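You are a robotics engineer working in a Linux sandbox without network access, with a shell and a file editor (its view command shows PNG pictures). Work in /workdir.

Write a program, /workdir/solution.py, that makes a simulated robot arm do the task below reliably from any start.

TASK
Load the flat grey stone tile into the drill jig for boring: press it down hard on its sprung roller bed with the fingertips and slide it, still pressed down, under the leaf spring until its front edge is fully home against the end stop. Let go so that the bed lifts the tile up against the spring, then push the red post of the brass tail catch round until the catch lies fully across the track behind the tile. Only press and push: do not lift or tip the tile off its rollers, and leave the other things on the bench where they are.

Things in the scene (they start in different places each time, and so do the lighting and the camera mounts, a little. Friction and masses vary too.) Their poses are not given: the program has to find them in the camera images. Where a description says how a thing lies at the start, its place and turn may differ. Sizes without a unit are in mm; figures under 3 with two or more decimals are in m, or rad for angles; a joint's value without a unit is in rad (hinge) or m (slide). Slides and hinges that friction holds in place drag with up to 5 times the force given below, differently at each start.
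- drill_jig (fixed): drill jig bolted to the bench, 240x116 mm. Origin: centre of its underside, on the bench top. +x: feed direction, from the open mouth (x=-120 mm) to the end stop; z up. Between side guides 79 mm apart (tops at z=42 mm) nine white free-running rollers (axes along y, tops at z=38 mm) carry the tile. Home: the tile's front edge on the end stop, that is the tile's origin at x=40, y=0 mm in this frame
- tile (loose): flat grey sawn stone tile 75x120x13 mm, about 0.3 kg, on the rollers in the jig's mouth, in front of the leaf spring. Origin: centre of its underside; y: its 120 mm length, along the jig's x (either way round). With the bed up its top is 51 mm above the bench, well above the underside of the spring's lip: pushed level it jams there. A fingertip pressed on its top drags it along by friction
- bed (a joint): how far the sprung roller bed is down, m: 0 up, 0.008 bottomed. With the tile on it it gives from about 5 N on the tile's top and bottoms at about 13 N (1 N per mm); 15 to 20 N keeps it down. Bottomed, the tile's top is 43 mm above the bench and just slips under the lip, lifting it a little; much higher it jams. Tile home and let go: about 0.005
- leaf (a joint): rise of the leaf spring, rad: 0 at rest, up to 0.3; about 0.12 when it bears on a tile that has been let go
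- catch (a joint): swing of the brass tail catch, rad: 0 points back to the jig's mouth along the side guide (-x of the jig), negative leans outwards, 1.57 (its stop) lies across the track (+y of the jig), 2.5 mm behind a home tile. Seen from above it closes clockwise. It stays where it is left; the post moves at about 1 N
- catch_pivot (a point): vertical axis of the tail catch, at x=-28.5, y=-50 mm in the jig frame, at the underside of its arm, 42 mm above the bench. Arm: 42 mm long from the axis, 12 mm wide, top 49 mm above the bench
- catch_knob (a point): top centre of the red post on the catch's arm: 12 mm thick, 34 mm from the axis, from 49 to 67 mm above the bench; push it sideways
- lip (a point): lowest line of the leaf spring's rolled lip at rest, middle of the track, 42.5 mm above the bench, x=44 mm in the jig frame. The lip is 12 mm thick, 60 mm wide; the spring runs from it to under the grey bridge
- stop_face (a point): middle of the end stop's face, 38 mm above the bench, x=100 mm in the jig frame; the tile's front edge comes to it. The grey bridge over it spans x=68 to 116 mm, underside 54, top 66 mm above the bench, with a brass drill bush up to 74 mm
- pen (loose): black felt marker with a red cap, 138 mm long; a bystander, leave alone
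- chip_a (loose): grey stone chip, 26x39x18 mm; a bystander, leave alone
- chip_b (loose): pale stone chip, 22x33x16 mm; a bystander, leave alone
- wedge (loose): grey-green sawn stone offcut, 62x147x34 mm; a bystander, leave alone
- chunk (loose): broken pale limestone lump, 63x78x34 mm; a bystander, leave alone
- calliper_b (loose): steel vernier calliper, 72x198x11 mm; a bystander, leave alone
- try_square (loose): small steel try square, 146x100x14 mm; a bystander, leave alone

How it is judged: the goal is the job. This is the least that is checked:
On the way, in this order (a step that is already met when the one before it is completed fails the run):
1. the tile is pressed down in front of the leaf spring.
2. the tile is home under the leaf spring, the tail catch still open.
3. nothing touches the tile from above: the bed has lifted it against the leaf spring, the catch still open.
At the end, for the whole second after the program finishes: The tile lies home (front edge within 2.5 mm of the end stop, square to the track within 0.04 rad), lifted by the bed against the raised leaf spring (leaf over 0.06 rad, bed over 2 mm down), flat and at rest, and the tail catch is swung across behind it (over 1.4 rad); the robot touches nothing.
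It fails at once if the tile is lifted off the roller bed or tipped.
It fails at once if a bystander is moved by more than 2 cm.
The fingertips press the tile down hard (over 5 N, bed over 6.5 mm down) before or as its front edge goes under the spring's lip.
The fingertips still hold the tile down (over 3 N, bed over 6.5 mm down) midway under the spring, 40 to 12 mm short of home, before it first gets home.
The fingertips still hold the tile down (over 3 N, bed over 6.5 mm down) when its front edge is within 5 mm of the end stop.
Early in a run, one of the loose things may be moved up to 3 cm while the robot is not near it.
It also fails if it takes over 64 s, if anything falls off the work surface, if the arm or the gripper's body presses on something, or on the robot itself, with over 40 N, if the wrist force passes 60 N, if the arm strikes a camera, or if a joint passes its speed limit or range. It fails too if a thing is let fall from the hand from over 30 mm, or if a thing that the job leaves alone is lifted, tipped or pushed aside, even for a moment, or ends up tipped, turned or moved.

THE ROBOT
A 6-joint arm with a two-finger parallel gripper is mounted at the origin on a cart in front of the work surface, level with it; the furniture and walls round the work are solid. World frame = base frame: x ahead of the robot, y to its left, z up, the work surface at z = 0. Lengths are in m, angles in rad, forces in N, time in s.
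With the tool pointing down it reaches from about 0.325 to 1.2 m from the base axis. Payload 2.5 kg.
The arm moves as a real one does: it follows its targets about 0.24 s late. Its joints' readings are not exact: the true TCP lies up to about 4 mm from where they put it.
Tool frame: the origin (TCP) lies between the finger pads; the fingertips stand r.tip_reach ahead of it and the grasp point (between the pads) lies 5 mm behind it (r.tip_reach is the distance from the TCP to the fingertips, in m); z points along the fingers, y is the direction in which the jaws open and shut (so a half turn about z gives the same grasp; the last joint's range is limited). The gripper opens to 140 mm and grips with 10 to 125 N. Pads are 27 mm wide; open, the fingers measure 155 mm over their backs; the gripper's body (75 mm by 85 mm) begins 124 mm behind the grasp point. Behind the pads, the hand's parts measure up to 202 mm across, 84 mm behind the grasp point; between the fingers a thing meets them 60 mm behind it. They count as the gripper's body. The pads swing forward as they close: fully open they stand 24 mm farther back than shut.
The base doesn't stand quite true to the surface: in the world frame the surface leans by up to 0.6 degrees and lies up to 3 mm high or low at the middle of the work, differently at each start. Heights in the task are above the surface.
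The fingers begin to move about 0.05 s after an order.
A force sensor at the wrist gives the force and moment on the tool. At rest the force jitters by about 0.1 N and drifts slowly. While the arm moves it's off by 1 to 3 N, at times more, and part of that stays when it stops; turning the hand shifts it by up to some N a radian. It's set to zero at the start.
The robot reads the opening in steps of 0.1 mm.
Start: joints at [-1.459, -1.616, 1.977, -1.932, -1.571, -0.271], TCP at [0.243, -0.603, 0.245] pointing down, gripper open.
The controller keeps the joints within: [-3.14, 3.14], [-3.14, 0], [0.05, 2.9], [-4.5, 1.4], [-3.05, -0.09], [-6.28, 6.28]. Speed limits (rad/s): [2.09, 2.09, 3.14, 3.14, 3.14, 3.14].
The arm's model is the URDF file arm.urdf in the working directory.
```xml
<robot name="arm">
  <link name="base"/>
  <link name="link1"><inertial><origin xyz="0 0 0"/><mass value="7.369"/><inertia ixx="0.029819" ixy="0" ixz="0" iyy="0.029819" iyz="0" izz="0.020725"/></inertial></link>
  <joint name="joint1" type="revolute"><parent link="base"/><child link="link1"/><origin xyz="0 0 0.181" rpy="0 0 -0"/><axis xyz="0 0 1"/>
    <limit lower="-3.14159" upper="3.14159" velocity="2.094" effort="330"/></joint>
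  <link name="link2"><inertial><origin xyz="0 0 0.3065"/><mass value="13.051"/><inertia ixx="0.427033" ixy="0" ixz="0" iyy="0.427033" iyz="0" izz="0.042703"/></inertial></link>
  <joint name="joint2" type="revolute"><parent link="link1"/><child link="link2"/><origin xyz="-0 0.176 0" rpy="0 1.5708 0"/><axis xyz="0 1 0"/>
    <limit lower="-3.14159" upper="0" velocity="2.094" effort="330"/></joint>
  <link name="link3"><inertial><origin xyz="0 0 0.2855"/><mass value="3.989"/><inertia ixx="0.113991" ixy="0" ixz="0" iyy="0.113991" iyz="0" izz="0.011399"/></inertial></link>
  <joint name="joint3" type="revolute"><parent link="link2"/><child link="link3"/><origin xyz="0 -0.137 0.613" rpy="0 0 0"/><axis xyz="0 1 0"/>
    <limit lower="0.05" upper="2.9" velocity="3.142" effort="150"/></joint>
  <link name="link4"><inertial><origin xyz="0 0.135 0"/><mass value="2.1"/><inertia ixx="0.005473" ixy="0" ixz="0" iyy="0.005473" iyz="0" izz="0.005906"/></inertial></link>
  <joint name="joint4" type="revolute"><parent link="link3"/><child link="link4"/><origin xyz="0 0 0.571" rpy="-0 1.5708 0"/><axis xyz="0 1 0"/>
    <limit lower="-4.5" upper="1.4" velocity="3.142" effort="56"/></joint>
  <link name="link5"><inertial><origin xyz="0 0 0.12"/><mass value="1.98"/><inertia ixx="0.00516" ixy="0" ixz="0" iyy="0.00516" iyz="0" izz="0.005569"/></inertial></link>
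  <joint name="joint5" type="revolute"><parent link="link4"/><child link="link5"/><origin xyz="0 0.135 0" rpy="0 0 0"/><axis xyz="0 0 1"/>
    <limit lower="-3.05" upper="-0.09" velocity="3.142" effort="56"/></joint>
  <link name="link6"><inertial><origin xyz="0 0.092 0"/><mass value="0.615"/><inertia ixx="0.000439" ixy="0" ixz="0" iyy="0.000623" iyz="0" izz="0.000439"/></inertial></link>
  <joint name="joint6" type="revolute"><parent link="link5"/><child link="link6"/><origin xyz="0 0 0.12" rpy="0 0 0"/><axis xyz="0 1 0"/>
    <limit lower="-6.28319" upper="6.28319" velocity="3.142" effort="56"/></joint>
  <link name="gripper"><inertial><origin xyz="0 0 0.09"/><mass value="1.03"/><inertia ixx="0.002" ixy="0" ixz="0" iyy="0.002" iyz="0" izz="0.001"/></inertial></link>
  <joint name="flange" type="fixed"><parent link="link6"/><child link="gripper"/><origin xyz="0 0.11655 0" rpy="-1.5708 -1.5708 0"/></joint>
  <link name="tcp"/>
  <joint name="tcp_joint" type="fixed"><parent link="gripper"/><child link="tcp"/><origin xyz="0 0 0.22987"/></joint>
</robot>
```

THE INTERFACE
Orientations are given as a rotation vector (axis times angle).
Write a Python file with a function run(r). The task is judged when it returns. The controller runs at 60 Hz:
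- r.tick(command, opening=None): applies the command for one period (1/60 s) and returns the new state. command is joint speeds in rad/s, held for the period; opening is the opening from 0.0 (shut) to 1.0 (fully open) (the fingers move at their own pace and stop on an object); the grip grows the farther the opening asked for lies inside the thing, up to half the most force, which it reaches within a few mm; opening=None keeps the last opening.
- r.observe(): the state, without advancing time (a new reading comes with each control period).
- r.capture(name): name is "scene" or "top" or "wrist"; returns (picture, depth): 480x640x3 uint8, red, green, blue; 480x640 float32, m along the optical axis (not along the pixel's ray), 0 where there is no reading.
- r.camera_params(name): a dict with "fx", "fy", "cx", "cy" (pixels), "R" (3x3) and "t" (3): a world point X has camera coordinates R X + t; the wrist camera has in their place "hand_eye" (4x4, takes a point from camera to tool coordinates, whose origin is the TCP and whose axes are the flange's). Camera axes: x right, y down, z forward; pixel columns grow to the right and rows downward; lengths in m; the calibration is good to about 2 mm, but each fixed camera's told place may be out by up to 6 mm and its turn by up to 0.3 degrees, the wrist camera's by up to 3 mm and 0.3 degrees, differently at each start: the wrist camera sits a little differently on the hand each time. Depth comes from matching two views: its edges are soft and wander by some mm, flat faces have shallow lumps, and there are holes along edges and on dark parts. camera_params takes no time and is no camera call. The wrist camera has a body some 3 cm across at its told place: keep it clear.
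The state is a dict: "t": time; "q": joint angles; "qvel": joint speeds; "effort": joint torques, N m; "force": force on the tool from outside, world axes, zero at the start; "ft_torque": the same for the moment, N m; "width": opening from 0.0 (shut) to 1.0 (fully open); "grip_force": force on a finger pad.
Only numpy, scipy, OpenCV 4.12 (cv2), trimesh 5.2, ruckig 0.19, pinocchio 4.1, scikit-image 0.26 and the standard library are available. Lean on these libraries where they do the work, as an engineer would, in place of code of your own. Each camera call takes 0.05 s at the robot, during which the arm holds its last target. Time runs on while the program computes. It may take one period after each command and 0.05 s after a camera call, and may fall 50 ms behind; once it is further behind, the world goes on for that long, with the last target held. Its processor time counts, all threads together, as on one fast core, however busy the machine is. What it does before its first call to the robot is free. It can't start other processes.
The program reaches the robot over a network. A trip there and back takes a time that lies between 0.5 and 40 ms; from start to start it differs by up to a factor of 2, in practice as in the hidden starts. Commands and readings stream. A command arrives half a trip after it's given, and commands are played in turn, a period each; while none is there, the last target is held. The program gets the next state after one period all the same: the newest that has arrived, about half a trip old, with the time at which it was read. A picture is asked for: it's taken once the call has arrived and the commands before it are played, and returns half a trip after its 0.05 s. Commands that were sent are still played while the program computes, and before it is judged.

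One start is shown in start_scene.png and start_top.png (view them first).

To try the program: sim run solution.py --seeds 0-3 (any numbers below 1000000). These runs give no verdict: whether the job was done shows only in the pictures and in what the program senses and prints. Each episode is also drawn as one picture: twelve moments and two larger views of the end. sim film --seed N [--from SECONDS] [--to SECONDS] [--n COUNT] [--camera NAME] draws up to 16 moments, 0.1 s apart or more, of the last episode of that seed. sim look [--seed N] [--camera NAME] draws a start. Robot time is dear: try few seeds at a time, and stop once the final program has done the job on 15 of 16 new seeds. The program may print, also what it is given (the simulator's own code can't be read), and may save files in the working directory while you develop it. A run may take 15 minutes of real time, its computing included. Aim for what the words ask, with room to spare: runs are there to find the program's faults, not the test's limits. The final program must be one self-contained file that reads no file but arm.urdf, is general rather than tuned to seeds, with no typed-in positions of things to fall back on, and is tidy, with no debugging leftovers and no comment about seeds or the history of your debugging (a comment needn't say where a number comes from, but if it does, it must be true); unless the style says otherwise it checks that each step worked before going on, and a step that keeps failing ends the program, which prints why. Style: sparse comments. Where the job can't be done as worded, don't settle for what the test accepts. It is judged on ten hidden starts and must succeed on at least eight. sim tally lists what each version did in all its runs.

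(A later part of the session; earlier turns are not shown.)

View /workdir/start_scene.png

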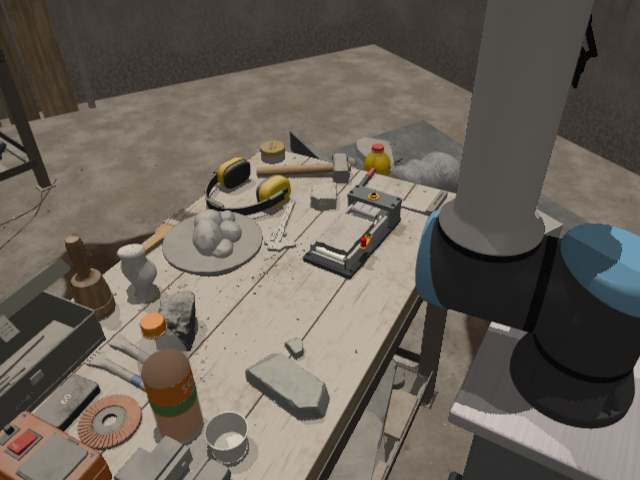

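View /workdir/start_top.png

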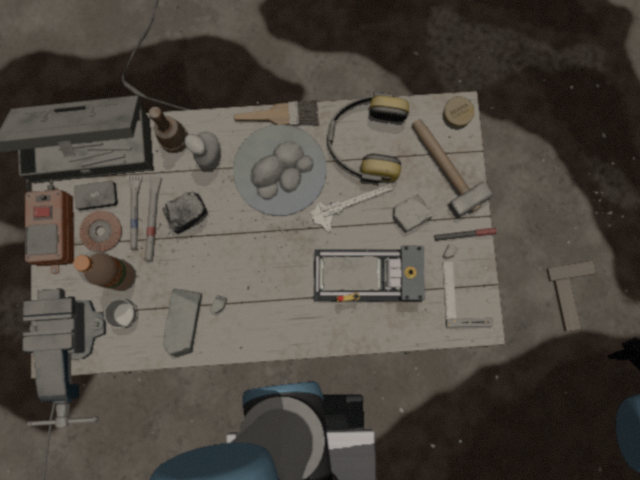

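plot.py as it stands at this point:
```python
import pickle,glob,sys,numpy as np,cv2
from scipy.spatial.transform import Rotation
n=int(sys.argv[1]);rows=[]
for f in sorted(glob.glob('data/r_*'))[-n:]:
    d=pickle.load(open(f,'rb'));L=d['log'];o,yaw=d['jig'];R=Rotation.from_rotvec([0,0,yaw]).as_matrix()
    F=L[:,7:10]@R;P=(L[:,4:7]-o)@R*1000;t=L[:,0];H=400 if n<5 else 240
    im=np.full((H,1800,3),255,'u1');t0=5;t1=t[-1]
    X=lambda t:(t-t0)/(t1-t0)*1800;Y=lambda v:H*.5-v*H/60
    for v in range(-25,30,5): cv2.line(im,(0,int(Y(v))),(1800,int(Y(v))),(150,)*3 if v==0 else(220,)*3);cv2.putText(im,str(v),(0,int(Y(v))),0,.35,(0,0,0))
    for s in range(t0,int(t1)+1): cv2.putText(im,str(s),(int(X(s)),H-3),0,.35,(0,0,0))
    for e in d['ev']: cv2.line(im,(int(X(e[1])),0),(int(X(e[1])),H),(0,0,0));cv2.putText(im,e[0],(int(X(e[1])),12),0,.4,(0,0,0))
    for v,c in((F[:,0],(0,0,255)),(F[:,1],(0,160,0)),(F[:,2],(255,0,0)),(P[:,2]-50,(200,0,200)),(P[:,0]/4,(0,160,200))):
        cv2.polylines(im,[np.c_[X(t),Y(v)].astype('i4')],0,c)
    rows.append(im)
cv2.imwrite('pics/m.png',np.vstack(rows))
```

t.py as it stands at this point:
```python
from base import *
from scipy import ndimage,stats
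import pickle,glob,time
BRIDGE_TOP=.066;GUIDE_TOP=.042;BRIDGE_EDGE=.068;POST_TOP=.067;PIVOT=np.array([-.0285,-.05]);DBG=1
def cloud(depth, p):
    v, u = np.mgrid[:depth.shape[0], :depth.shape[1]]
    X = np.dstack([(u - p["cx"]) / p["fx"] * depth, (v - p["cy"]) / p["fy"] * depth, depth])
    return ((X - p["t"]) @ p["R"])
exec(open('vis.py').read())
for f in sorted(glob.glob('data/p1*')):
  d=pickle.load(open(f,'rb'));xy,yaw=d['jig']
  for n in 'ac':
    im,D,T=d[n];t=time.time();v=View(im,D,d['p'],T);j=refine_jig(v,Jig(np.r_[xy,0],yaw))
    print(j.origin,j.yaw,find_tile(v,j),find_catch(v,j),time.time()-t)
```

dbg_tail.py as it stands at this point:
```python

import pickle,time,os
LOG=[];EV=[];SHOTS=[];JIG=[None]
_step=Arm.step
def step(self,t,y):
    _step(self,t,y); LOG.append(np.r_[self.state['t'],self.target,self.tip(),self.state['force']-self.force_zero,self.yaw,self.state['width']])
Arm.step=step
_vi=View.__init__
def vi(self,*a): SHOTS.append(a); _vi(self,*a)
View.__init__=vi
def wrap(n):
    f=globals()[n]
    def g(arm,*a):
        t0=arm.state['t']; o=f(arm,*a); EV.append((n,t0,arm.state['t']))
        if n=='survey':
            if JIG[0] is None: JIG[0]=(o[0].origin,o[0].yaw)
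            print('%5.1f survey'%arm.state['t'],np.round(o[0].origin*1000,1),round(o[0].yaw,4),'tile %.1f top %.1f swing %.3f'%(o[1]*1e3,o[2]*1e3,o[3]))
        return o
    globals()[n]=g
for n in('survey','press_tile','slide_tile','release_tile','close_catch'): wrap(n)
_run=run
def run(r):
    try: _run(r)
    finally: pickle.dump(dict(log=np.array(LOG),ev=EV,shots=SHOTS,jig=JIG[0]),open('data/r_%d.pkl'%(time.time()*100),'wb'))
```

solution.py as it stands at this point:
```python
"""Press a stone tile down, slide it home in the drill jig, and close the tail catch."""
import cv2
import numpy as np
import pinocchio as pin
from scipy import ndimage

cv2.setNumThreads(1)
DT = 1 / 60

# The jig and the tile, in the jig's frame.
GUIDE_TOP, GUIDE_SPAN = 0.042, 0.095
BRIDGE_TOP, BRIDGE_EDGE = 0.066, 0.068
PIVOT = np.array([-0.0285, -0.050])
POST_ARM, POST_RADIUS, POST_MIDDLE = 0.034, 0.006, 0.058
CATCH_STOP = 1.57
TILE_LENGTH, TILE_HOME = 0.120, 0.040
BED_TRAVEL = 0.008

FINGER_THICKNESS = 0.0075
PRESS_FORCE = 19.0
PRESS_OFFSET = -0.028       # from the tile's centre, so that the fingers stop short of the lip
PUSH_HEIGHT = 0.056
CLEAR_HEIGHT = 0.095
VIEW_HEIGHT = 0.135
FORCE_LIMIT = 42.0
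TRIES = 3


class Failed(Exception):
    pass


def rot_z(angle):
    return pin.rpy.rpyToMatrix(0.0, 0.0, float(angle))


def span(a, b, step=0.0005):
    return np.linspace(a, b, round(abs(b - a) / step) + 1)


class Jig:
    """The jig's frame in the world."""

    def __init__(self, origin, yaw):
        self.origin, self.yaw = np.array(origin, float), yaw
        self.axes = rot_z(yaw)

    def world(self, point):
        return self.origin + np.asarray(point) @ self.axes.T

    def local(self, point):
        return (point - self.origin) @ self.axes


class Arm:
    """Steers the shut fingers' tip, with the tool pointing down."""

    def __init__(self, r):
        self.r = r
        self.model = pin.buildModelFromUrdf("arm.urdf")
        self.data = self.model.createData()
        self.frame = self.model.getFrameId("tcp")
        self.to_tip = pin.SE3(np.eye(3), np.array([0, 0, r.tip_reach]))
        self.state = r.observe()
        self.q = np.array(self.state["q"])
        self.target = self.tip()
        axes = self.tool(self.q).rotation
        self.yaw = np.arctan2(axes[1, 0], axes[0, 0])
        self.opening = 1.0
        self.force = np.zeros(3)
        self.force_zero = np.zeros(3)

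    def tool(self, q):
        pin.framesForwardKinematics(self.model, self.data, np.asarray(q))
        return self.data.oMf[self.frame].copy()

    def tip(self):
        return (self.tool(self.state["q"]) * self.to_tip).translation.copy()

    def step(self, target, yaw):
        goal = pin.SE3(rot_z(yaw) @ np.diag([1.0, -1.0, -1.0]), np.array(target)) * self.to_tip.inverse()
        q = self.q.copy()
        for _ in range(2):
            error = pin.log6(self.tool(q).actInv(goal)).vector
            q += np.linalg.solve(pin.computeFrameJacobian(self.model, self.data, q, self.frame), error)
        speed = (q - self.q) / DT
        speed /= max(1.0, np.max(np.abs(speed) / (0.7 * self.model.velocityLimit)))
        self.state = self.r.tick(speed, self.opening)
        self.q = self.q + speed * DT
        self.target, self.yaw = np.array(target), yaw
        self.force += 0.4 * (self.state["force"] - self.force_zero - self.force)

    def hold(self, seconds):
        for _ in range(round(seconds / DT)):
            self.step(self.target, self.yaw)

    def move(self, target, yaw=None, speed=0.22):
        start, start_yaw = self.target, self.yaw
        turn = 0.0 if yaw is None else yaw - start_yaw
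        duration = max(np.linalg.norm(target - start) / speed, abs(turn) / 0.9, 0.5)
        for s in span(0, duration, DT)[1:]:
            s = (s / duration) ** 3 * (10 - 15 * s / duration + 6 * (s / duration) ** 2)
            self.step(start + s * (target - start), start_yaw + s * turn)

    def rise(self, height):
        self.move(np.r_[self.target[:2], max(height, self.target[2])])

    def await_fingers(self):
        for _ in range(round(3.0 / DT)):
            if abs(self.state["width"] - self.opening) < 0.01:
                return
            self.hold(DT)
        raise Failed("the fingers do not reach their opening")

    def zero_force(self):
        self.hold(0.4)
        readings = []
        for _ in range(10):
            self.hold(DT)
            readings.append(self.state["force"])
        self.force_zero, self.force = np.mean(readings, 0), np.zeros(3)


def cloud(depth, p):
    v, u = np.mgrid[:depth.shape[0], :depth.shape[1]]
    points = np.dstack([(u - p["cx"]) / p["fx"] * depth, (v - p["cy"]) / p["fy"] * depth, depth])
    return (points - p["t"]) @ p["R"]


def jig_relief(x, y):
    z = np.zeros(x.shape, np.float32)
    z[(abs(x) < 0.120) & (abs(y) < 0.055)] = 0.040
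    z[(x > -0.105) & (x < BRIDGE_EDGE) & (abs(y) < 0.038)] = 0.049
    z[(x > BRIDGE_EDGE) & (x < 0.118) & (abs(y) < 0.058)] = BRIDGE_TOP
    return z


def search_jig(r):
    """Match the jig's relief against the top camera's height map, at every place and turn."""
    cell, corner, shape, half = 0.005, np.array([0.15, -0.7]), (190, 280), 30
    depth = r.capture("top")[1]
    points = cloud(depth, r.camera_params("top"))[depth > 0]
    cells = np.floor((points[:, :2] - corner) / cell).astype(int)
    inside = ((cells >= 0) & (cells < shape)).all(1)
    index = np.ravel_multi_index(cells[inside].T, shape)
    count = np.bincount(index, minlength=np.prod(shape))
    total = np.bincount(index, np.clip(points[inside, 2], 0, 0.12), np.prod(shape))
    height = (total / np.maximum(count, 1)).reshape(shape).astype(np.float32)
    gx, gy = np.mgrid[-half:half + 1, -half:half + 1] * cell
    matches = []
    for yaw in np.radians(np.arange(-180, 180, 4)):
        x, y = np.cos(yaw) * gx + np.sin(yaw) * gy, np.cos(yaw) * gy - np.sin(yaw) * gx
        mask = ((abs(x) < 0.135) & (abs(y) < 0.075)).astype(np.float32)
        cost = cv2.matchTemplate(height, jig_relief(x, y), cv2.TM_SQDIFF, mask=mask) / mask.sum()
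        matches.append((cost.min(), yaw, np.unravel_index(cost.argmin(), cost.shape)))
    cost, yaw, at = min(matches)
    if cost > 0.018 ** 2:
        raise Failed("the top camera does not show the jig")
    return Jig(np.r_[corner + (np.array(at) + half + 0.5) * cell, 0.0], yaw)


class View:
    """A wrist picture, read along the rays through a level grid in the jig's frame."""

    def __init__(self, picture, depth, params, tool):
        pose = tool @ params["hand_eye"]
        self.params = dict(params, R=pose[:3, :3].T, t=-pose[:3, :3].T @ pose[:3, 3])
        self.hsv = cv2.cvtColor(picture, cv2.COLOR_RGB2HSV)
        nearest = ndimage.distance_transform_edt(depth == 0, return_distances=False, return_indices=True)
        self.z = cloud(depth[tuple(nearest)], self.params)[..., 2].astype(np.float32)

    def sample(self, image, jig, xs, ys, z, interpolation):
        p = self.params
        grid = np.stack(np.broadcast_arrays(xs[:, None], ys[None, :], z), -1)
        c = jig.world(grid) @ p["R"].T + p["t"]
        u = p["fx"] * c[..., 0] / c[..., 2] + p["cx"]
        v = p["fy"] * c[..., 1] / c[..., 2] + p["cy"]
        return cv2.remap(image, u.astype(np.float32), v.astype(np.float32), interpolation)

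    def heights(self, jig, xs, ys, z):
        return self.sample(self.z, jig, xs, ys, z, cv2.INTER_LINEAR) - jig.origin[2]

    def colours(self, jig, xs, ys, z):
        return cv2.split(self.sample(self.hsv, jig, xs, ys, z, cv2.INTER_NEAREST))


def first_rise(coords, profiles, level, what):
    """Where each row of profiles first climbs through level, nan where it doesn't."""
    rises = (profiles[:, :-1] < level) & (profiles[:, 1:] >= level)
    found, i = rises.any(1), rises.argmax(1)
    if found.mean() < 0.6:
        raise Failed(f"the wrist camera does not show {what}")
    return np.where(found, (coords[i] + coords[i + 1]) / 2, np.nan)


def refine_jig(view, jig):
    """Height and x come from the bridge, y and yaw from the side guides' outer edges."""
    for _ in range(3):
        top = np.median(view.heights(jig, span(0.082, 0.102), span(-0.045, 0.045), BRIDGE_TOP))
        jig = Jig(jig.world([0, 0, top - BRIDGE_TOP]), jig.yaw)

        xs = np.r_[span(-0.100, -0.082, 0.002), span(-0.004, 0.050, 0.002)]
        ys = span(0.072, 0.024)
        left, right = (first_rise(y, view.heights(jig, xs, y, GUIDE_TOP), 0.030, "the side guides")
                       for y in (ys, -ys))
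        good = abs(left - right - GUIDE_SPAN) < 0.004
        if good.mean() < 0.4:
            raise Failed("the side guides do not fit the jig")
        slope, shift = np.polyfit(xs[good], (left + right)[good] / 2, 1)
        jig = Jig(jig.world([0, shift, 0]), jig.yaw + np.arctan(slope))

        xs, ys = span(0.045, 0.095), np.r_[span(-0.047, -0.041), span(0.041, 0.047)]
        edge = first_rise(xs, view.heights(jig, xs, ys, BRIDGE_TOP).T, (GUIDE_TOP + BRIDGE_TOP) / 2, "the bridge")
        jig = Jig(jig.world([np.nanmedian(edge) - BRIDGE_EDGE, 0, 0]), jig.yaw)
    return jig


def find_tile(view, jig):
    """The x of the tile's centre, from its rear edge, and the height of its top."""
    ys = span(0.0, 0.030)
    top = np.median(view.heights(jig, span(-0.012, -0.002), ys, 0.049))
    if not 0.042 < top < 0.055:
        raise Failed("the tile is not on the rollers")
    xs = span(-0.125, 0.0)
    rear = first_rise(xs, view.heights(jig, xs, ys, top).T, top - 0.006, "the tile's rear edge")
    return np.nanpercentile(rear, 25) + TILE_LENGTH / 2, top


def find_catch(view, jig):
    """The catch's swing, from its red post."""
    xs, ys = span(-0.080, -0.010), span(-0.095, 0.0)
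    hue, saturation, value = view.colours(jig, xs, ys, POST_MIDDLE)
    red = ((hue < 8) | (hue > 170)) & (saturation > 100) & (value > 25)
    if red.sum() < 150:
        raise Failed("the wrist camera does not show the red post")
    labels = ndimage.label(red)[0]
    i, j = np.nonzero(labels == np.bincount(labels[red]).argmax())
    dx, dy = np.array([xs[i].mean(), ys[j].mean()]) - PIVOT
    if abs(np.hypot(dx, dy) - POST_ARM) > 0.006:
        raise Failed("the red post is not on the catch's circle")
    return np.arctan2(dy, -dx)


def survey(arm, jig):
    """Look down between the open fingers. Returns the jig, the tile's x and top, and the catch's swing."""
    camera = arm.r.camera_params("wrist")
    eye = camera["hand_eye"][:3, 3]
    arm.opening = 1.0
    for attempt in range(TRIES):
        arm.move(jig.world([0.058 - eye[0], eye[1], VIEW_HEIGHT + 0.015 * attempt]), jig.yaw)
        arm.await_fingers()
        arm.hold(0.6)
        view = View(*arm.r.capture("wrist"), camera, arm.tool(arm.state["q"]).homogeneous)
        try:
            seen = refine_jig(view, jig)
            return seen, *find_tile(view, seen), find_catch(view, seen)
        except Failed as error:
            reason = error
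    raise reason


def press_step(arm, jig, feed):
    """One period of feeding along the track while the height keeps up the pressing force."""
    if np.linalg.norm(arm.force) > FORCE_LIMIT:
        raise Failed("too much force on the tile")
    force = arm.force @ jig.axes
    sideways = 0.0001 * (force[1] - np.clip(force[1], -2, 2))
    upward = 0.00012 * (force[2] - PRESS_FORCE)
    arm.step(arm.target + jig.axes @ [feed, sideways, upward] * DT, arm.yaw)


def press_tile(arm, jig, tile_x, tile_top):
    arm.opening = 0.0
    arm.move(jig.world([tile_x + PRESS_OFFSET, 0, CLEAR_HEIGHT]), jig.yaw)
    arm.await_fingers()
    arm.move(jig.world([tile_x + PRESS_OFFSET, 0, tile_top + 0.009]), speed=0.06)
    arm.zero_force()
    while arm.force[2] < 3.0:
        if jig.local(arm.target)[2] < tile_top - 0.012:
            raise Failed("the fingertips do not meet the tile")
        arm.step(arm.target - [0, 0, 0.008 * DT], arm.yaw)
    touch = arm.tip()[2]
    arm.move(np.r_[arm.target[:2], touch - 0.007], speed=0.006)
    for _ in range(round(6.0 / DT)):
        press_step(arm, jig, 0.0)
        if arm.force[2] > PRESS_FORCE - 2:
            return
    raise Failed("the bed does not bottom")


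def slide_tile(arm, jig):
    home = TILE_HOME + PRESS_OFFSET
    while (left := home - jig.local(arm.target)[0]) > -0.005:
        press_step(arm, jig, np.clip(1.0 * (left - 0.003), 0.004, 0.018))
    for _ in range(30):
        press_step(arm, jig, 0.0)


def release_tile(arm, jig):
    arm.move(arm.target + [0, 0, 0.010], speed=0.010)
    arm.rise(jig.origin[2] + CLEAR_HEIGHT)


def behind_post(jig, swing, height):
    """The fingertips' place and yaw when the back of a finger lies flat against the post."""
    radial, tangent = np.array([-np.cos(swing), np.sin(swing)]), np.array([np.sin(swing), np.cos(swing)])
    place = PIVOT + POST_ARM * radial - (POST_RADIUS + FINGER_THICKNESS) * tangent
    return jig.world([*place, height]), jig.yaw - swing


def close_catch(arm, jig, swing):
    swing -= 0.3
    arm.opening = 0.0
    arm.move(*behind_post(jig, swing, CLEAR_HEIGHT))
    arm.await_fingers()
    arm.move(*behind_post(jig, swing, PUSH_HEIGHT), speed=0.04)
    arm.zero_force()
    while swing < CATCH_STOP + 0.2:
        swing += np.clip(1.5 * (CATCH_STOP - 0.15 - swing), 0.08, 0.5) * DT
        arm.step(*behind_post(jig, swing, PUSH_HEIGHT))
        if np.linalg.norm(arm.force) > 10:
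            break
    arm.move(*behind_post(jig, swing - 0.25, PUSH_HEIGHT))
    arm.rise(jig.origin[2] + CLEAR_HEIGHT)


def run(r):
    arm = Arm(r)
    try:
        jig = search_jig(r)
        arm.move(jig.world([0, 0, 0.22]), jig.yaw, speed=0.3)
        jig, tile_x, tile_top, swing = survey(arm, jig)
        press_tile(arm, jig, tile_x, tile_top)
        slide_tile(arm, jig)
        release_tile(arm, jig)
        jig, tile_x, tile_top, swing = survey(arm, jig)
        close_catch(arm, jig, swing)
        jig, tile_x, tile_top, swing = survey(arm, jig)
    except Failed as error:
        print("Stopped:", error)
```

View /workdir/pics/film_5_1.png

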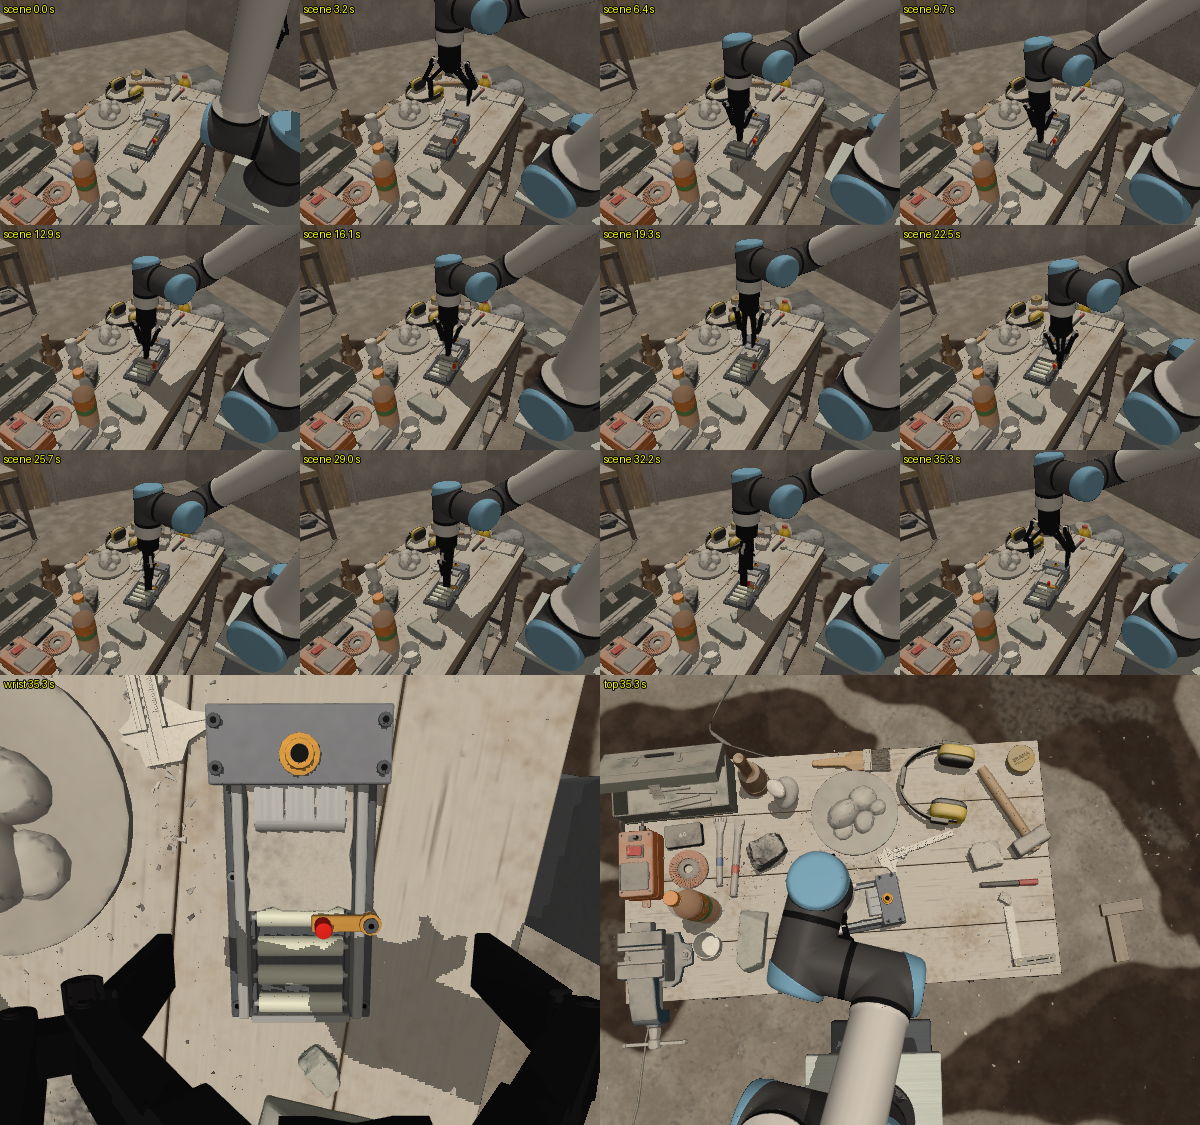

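```bash
cd /workdir; python - <<'E'
s=open('solution.py').read()
s=s.replace('''    def move(self, target, yaw=None, speed=0.22):
''','''    def move(self, target, yaw=None, speed=0.22, max_force=np.inf):
''').replace('''        for s in span(0, duration, DT)[1:]:
            s = (s / duration) ** 3 * (10 - 15 * s / duration + 6 * (s / duration) ** 2)
            self.step(start + s * (target - start), start_yaw + s * turn)
''','''        for u in span(0, 1, DT / duration)[1:]:
            s = u ** 3 * (10 - 15 * u + 6 * u * u)
            self.step(start + s * (target - start), start_yaw + s * turn)
            if np.linalg.norm(self.force) > max_force:
                raise Failed("the fingers meet something in their way")
''').replace('''    def rise(self, height):
        self.move(np.r_[self.target[:2], max(height, self.target[2])])

''','').replace('''FORCE_LIMIT = 42.0
''','''FORCE_LIMIT = 38.0
''').replace('''BED_TRAVEL = 0.008
''','''BED_TRAVEL = 0.008
TILE_TOP_BOTTOMED = 0.043
''').replace('''import cv2
''','''from collections import namedtuple

import cv2
''').replace('''

class Failed''','''
Scene = namedtuple("Scene", "jig tile_x tile_top swing")


class Failed''')
s=s.replace('''    xs = span(-0.125, 0.0)
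    rear = first_rise(xs, view.heights(jig, xs, ys, top).T, top - 0.006, "the tile's rear edge")
''','''    xs = span(-0.005, -0.135)
    rear = first_rise(xs, top - view.heights(jig, xs, ys, top).T, 0.006, "the tile's rear edge")
''')
s=s.replace('''Look down between the open fingers. Returns the jig, the tile's x and top, and the catch's swing.''','''Measure the scene, looking between the open fingers from above the bridge's near edge.''')
s=s.replace("return seen, *find_tile(view, seen), find_catch(view, seen)","return Scene(seen, *find_tile(view, seen), find_catch(view, seen))")
s=s[:s.index('def press_step')]+'''def withdraw(arm, jig):
    """Lift off gently, so that a pressed bed follows, and rise clear of the jig."""
    arm.move(arm.target + [0, 0, 0.010], speed=0.010)
    arm.move(np.r_[arm.target[:2], max(arm.target[2], jig.origin[2] + CLEAR_HEIGHT)], speed=0.08)


def press_step(arm, jig, feed):
    """Feed along the track for one period, holding the pressing force and yielding sideways."""
    if np.linalg.norm(arm.force) > FORCE_LIMIT:
        raise Failed("too much force on the tile")
    force = arm.force @ jig.axes
    sideways = 0.0001 * (force[1] - np.clip(force[1], -2, 2))
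    upward = 0.00012 * (force[2] - PRESS_FORCE)
    arm.step(arm.target + jig.axes @ [feed, sideways, upward] * DT, arm.yaw)


def press_tile(arm, scene):
    jig, x = scene.jig, scene.tile_x + PRESS_OFFSET
    arm.opening = 0.0
    arm.move(jig.world([x, 0, CLEAR_HEIGHT]), jig.yaw)
    arm.await_fingers()
    arm.move(jig.world([x, 0, scene.tile_top + 0.010]), speed=0.05, max_force=12.0)
    arm.zero_force()
    while arm.force[2] < 2.5:
        if jig.local(arm.target)[2] < scene.tile_top - 0.012:
            raise Failed("the fingertips do not meet the tile")
        arm.step(arm.target - [0, 0, 0.008 * DT], arm.yaw)
    touch = arm.tip()[2]
    travel = min(scene.tile_top - TILE_TOP_BOTTOMED, BED_TRAVEL)
    arm.move(np.r_[arm.target[:2], touch - travel + 0.001], speed=0.006, max_force=FORCE_LIMIT)
    for _ in range(round(6.0 / DT)):
        press_step(arm, jig, 0.0)
        if arm.force[2] > PRESS_FORCE - 2:
            break
    else:
        raise Failed("the pressing force does not build up")
    if touch - arm.tip()[2] < travel - 0.0025:
        raise Failed("the bed does not go down")


def slide_tile(arm, jig):
    """Drag the pressed tile forward until the end stop is felt."""
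    while (left := TILE_HOME + PRESS_OFFSET - jig.local(arm.target)[0]) > -0.007:
        press_step(arm, jig, np.clip(left - 0.002, 0.003, 0.018))
        resistance = -arm.force @ jig.axes[:, 0]
        if left < 0.006 and resistance > 7.0:
            for _ in range(round(0.5 / DT)):
                press_step(arm, jig, 0.0)
            return
        if resistance > 16.0:
            raise Failed("the tile jams short of home")
    raise Failed("the end stop is not felt")


def load_tile(arm, scene):
    press_tile(arm, scene)
    slide_tile(arm, scene.jig)


def behind_post(jig, swing, height):
    """The fingertips' place and yaw when the back of a finger lies flat against the post."""
    radial, tangent = np.array([-np.cos(swing), np.sin(swing)]), np.array([np.sin(swing), np.cos(swing)])
    place = PIVOT + POST_ARM * radial - (POST_RADIUS + FINGER_THICKNESS) * tangent
    return jig.world([*place, height]), jig.yaw - swing


def close_catch(arm, scene):
    """Push the post round its circle until the catch's stop is felt."""
    jig, swing, drag = scene.jig, scene.swing - 0.42, 5.0
    arm.opening = 0.0
    arm.move(*behind_post(jig, swing, CLEAR_HEIGHT))
    arm.await_fingers()
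    arm.zero_force()
    arm.move(*behind_post(jig, swing, PUSH_HEIGHT), speed=0.03, max_force=7.0)
    while swing < CATCH_STOP + 0.25:
        swing += np.clip(1.5 * (CATCH_STOP - 0.12 - swing), 0.09, 0.5) * DT
        arm.step(*behind_post(jig, swing, PUSH_HEIGHT))
        resistance = -arm.force @ jig.axes @ [np.sin(swing), np.cos(swing), 0]
        if scene.swing + 0.3 < swing < CATCH_STOP - 0.3:
            drag += 0.1 * (resistance - drag)
        if resistance > drag + 5.0 or np.linalg.norm(arm.force) > 20.0:
            break
    arm.move(*behind_post(jig, swing - 0.25, PUSH_HEIGHT))


def tile_fault(scene):
    if abs(scene.tile_x - TILE_HOME) > 0.0025:
        return f"the tile is {1000 * (TILE_HOME - scene.tile_x):.1f} mm short of home"
    if not TILE_TOP_BOTTOMED + 0.001 < scene.tile_top < 0.049:
        return "the bed does not hold the tile against the leaf spring"
    return None


def catch_fault(scene):
    return f"the catch stands at {scene.swing:.2f} rad" if scene.swing < 1.45 else None


def achieve(arm, scene, action, fault):
    """Act, withdraw and look, until the camera shows no fault."""
    for _ in range(TRIES):
        try:
            action(arm, scene)
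        except Failed as error:
            print(f"{action.__name__}: {error}")
        withdraw(arm, scene.jig)
        scene = survey(arm, scene.jig)
        if not fault(scene):
            return scene
        print(f"{action.__name__}: {fault(scene)}")
    raise Failed(f"{action.__name__} failed {TRIES} times")


def run(r):
    arm = Arm(r)
    try:
        jig = search_jig(r)
        arm.move(jig.world([0, 0, 0.22]), jig.yaw, speed=0.3)
        scene = survey(arm, jig)
        scene = achieve(arm, scene, load_tile, tile_fault)
        scene = achieve(arm, scene, close_catch, catch_fault)
        if fault := tile_fault(scene):
            raise Failed(fault)
        print(f"Done: tile at x = {1000 * scene.tile_x:.1f} mm, top at {1000 * scene.tile_top:.1f} mm, "
              f"catch at {scene.swing:.2f} rad")
    except Failed as error:
        print("Stopped:", error)
'''
open('solution.py','w').write(s)
E
sed -i "s/'release_tile'/'withdraw'/; s/    globals()\[n\]=g/    g.__name__=n; globals()[n]=g/" dbg_tail.py
cat solution.py dbg_tail.py > dbg.py; sim run dbg.py --seeds 3-8; python plot.py 6
```

View /workdir/pics/m.png

```text
seed 3: ran (36.57 s, 0.33 s of it while the program computed)
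  peaks (forces smoothed over 0.04 s; joint_speed as a share of its limit): {'wrist_N': 28.36, 'joint_speed': 0.52}
  printed:
      3.6 survey [488.1 -11.7   0.9] -1.5235 tile -46.3 top 51.2 swing -0.042
     21.4 survey [488.5 -11.7   0.8] -1.5281 tile 40.7 top 45.9 swing -0.061
     35.2 survey [488.3 -12.    0.8] -1.5323 tile 40.2 top 45.9 swing 1.562
    Done: tile at x = 40.2 mm, top at 45.9 mm, catch at 1.56 rad
seed 4: ran (36.06 s, 0.33 s of it while the program computed)
  peaks (forces smoothed over 0.04 s; joint_speed as a share of its limit): {'wrist_N': 25.95, 'joint_speed': 0.52}
  printed:
      3.6 survey [511.1 -27.7   4.7] -1.7238 tile -38.3 top 50.8 swing 0.007
     21.4 survey [511.5 -27.6   4.6] -1.7242 tile 40.7 top 45.8 swing -0.002
     34.7 survey [511.7 -26.8   4.6] -1.7265 tile 42.2 top 45.8 swing 1.598
    Done: tile at x = 42.2 mm, top at 45.8 mm, catch at 1.60 rad
seed 5: ran (36.36 s, 0.32 s of it while the program computed)
  peaks (forces smoothed over 0.04 s; joint_speed as a share of its limit): {'wrist_N': 24.8, 'joint_speed': 0.55}
  printed:
      3.9 survey [ 4.718e+02  7.880e+01 -1.000e-01] -1.6486 tile -47.8 top 51.6 swing -0.252
     21.6 survey [ 4.716e+02  7.860e+01 -2.000e-01] -1.6468 tile 40.7 top 46.8 swing -0.241
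     35.0 survey [ 4.719e+02  7.880e+01 -2.000e-01] -1.6492 tile 40.2 top 46.8 swing 1.542
    Done: tile at x = 40.2 mm, top at 46.8 mm, catch at 1.54 rad
seed 6: ran (35.79 s, 0.31 s of it while the program computed)
  peaks (forces smoothed over 0.04 s; joint_speed as a share of its limit): {'wrist_N': 28.63, 'joint_speed': 0.52}
  printed:
      3.4 survey [500.4 -93.1   7.5] -1.6061 tile -34.2 top 51.0 swing -0.067
     20.5 survey [500.5 -93.1   7.4] -1.6037 tile 40.7 top 45.9 swing -0.063
     34.4 survey [500.3 -92.8   7.4] -1.6056 tile 41.2 top 45.9 swing 1.561
    Done: tile at x = 41.2 mm, top at 45.9 mm, catch at 1.56 rad
seed 7: ran (37.25 s, 0.33 s of it while the program computed)
  peaks (forces smoothed over 0.04 s; joint_speed as a share of its limit): {'wrist_N': 25.5, 'joint_speed': 0.52}
  printed:
      3.5 survey [497.5 -60.7   5.6] -1.6674 tile -42.3 top 52.1 swing -0.040
     21.9 survey [497.6 -61.5   5.5] -1.6675 tile 41.2 top 47.0 swing -0.041
     35.9 survey [497.5 -61.2   5.5] -1.6655 tile 41.7 top 47.0 swing 1.569
    Done: tile at x = 41.7 mm, top at 47.0 mm, catch at 1.57 rad
seed 8: ran (37.06 s, 0.3 s of it while the program computed)
  peaks (forces smoothed over 0.04 s; joint_speed as a share of its limit): {'wrist_N': 26.53, 'joint_speed': 0.56}
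  printed:
      3.9 survey [489.3  93.9   2.4] -1.4471 tile -35.8 top 50.7 swing -0.232
     21.2 survey [489.2  93.7   2.3] -1.4468 tile 40.2 top 45.5 swing -0.227
     35.7 survey [489.2  93.4   2.3] -1.4482 tile 40.2 top 45.4 swing 1.544
    Done: tile at x = 40.2 mm, top at 45.4 mm, catch at 1.54 rad
seed 3 drawn, picture: /workdir/pics/film_11_3.png
seed 4 drawn, picture: /workdir/pics/film_11_4.png
seed 5 drawn, picture: /workdir/pics/film_11_5.png
seed 6 drawn, picture: /workdir/pics/film_11_6.png
seed 7 drawn, picture: /workdir/pics/film_11_7.png
seed 8 drawn, picture: /workdir/pics/film_11_8.png
6 run
```

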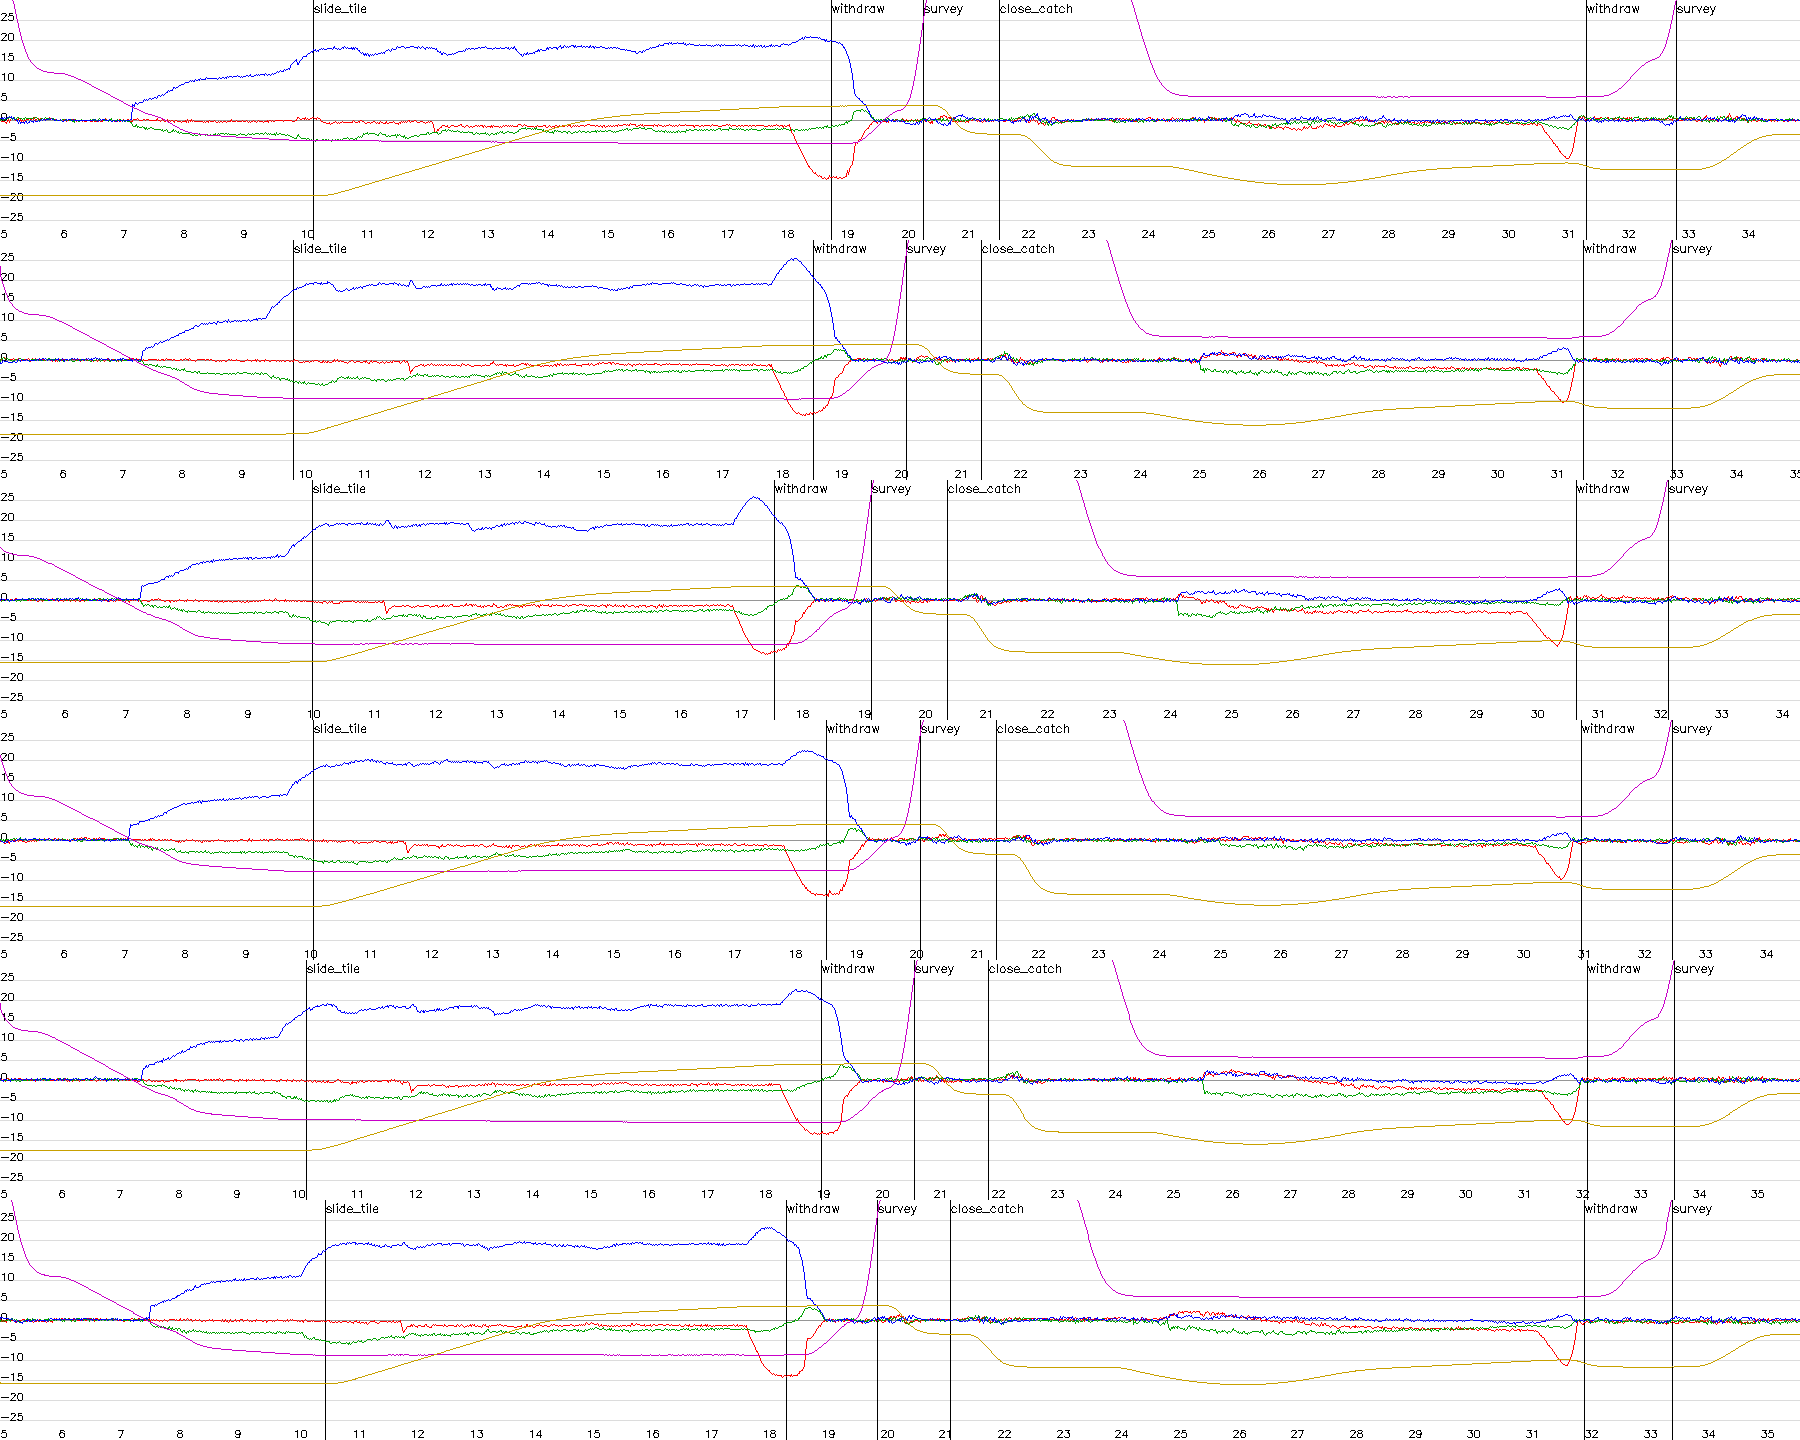

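```bash
cd /workdir; python - <<'E'
s=open('solution.py').read()
s=s.replace("if abs(scene.tile_x - TILE_HOME) > 0.0025:","if scene.tile_x < TILE_HOME - 0.002:")
s=s.replace("[0]) > -0.007:","[0]) > -0.008:")
s=s.replace('"""Push the post round its circle until the catch\'s stop is felt."""','"""Push the post round its circle until the catch\'s stop is felt over the hinge\'s drag."""')
open('solution.py','w').write(s)
E
cat > t.py <<'E'
from solution import *
import pickle,glob
rows=[]
for f in sorted(glob.glob('data/r_*')):
    d=pickle.load(open(f,'rb'));o=[];ims=[]
    for sh in (d['shots'][0],d['shots'][-1]):
        v=View(*sh);j=refine_jig(v,Jig(*d['jig']));x,top=find_tile(v,j)
        lip=np.median(v.heights(j,span(.042,.046),span(-.025,.025),.056))
        xs=span(x-.055,x-.008);ys=span(0.02,.045)
        o+=[lip*1e3]
        hsv=v.sample(v.hsv,j,span(.12,-.12),span(.07,-.07),top,cv2.INTER_NEAREST)
        ims.append(cv2.cvtColor(hsv,cv2.COLOR_HSV2BGR))
    print(np.round(o,1),'rise',round(o[1]-o[0],1));rows.append(ims[1])
cv2.imwrite('pics/m.png',np.vstack([np.hstack(rows[:4]),np.hstack(rows[4:8])]))
E
python t.py
cat solution.py > inj.py; cat >> inj.py <<'E'
_ps=press_step;_bp=behind_post;N=[0,0]
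def press_step(arm,jig,feed):
    if not N[0] and jig.local(arm.target)[0]>0.0: N[0]=1; raise Failed('injected')
    _ps(arm,jig,feed)
def behind_post(jig,s,h):
    if not N[1] and s>1.1: N[1]=1; raise Failed('injected')
    return _bp(jig,s,h)
E
sim run inj.py --seeds 9
```

View /workdir/pics/m.png

```text
[54.5 57.9] rise 3.4
[53.9 56.9] rise 3.0
[54.3 57.9] rise 3.6
[54.  57.1] rise 3.1
[54.  57.3] rise 3.3
[54.1 57.3] rise 3.2
[54.5 57.9] rise 3.4
[54.  57.3] rise 3.3
seed 9: ran (53.1 s, 0.29 s of it while the program computed)
  peaks (forces smoothed over 0.04 s; joint_speed as a share of its limit): {'wrist_N': 30.79, 'joint_speed': 0.52}
  printed:
    load_tile: injected
    load_tile: the tile is 12.8 mm short of home
    close_catch: injected
    close_catch: the catch stands at 1.02 rad
    Done: tile at x = 40.7 mm, top at 45.1 mm, catch at 1.53 rad
seed 9 drawn, picture: /workdir/pics/film_12_9.png
1 run
```

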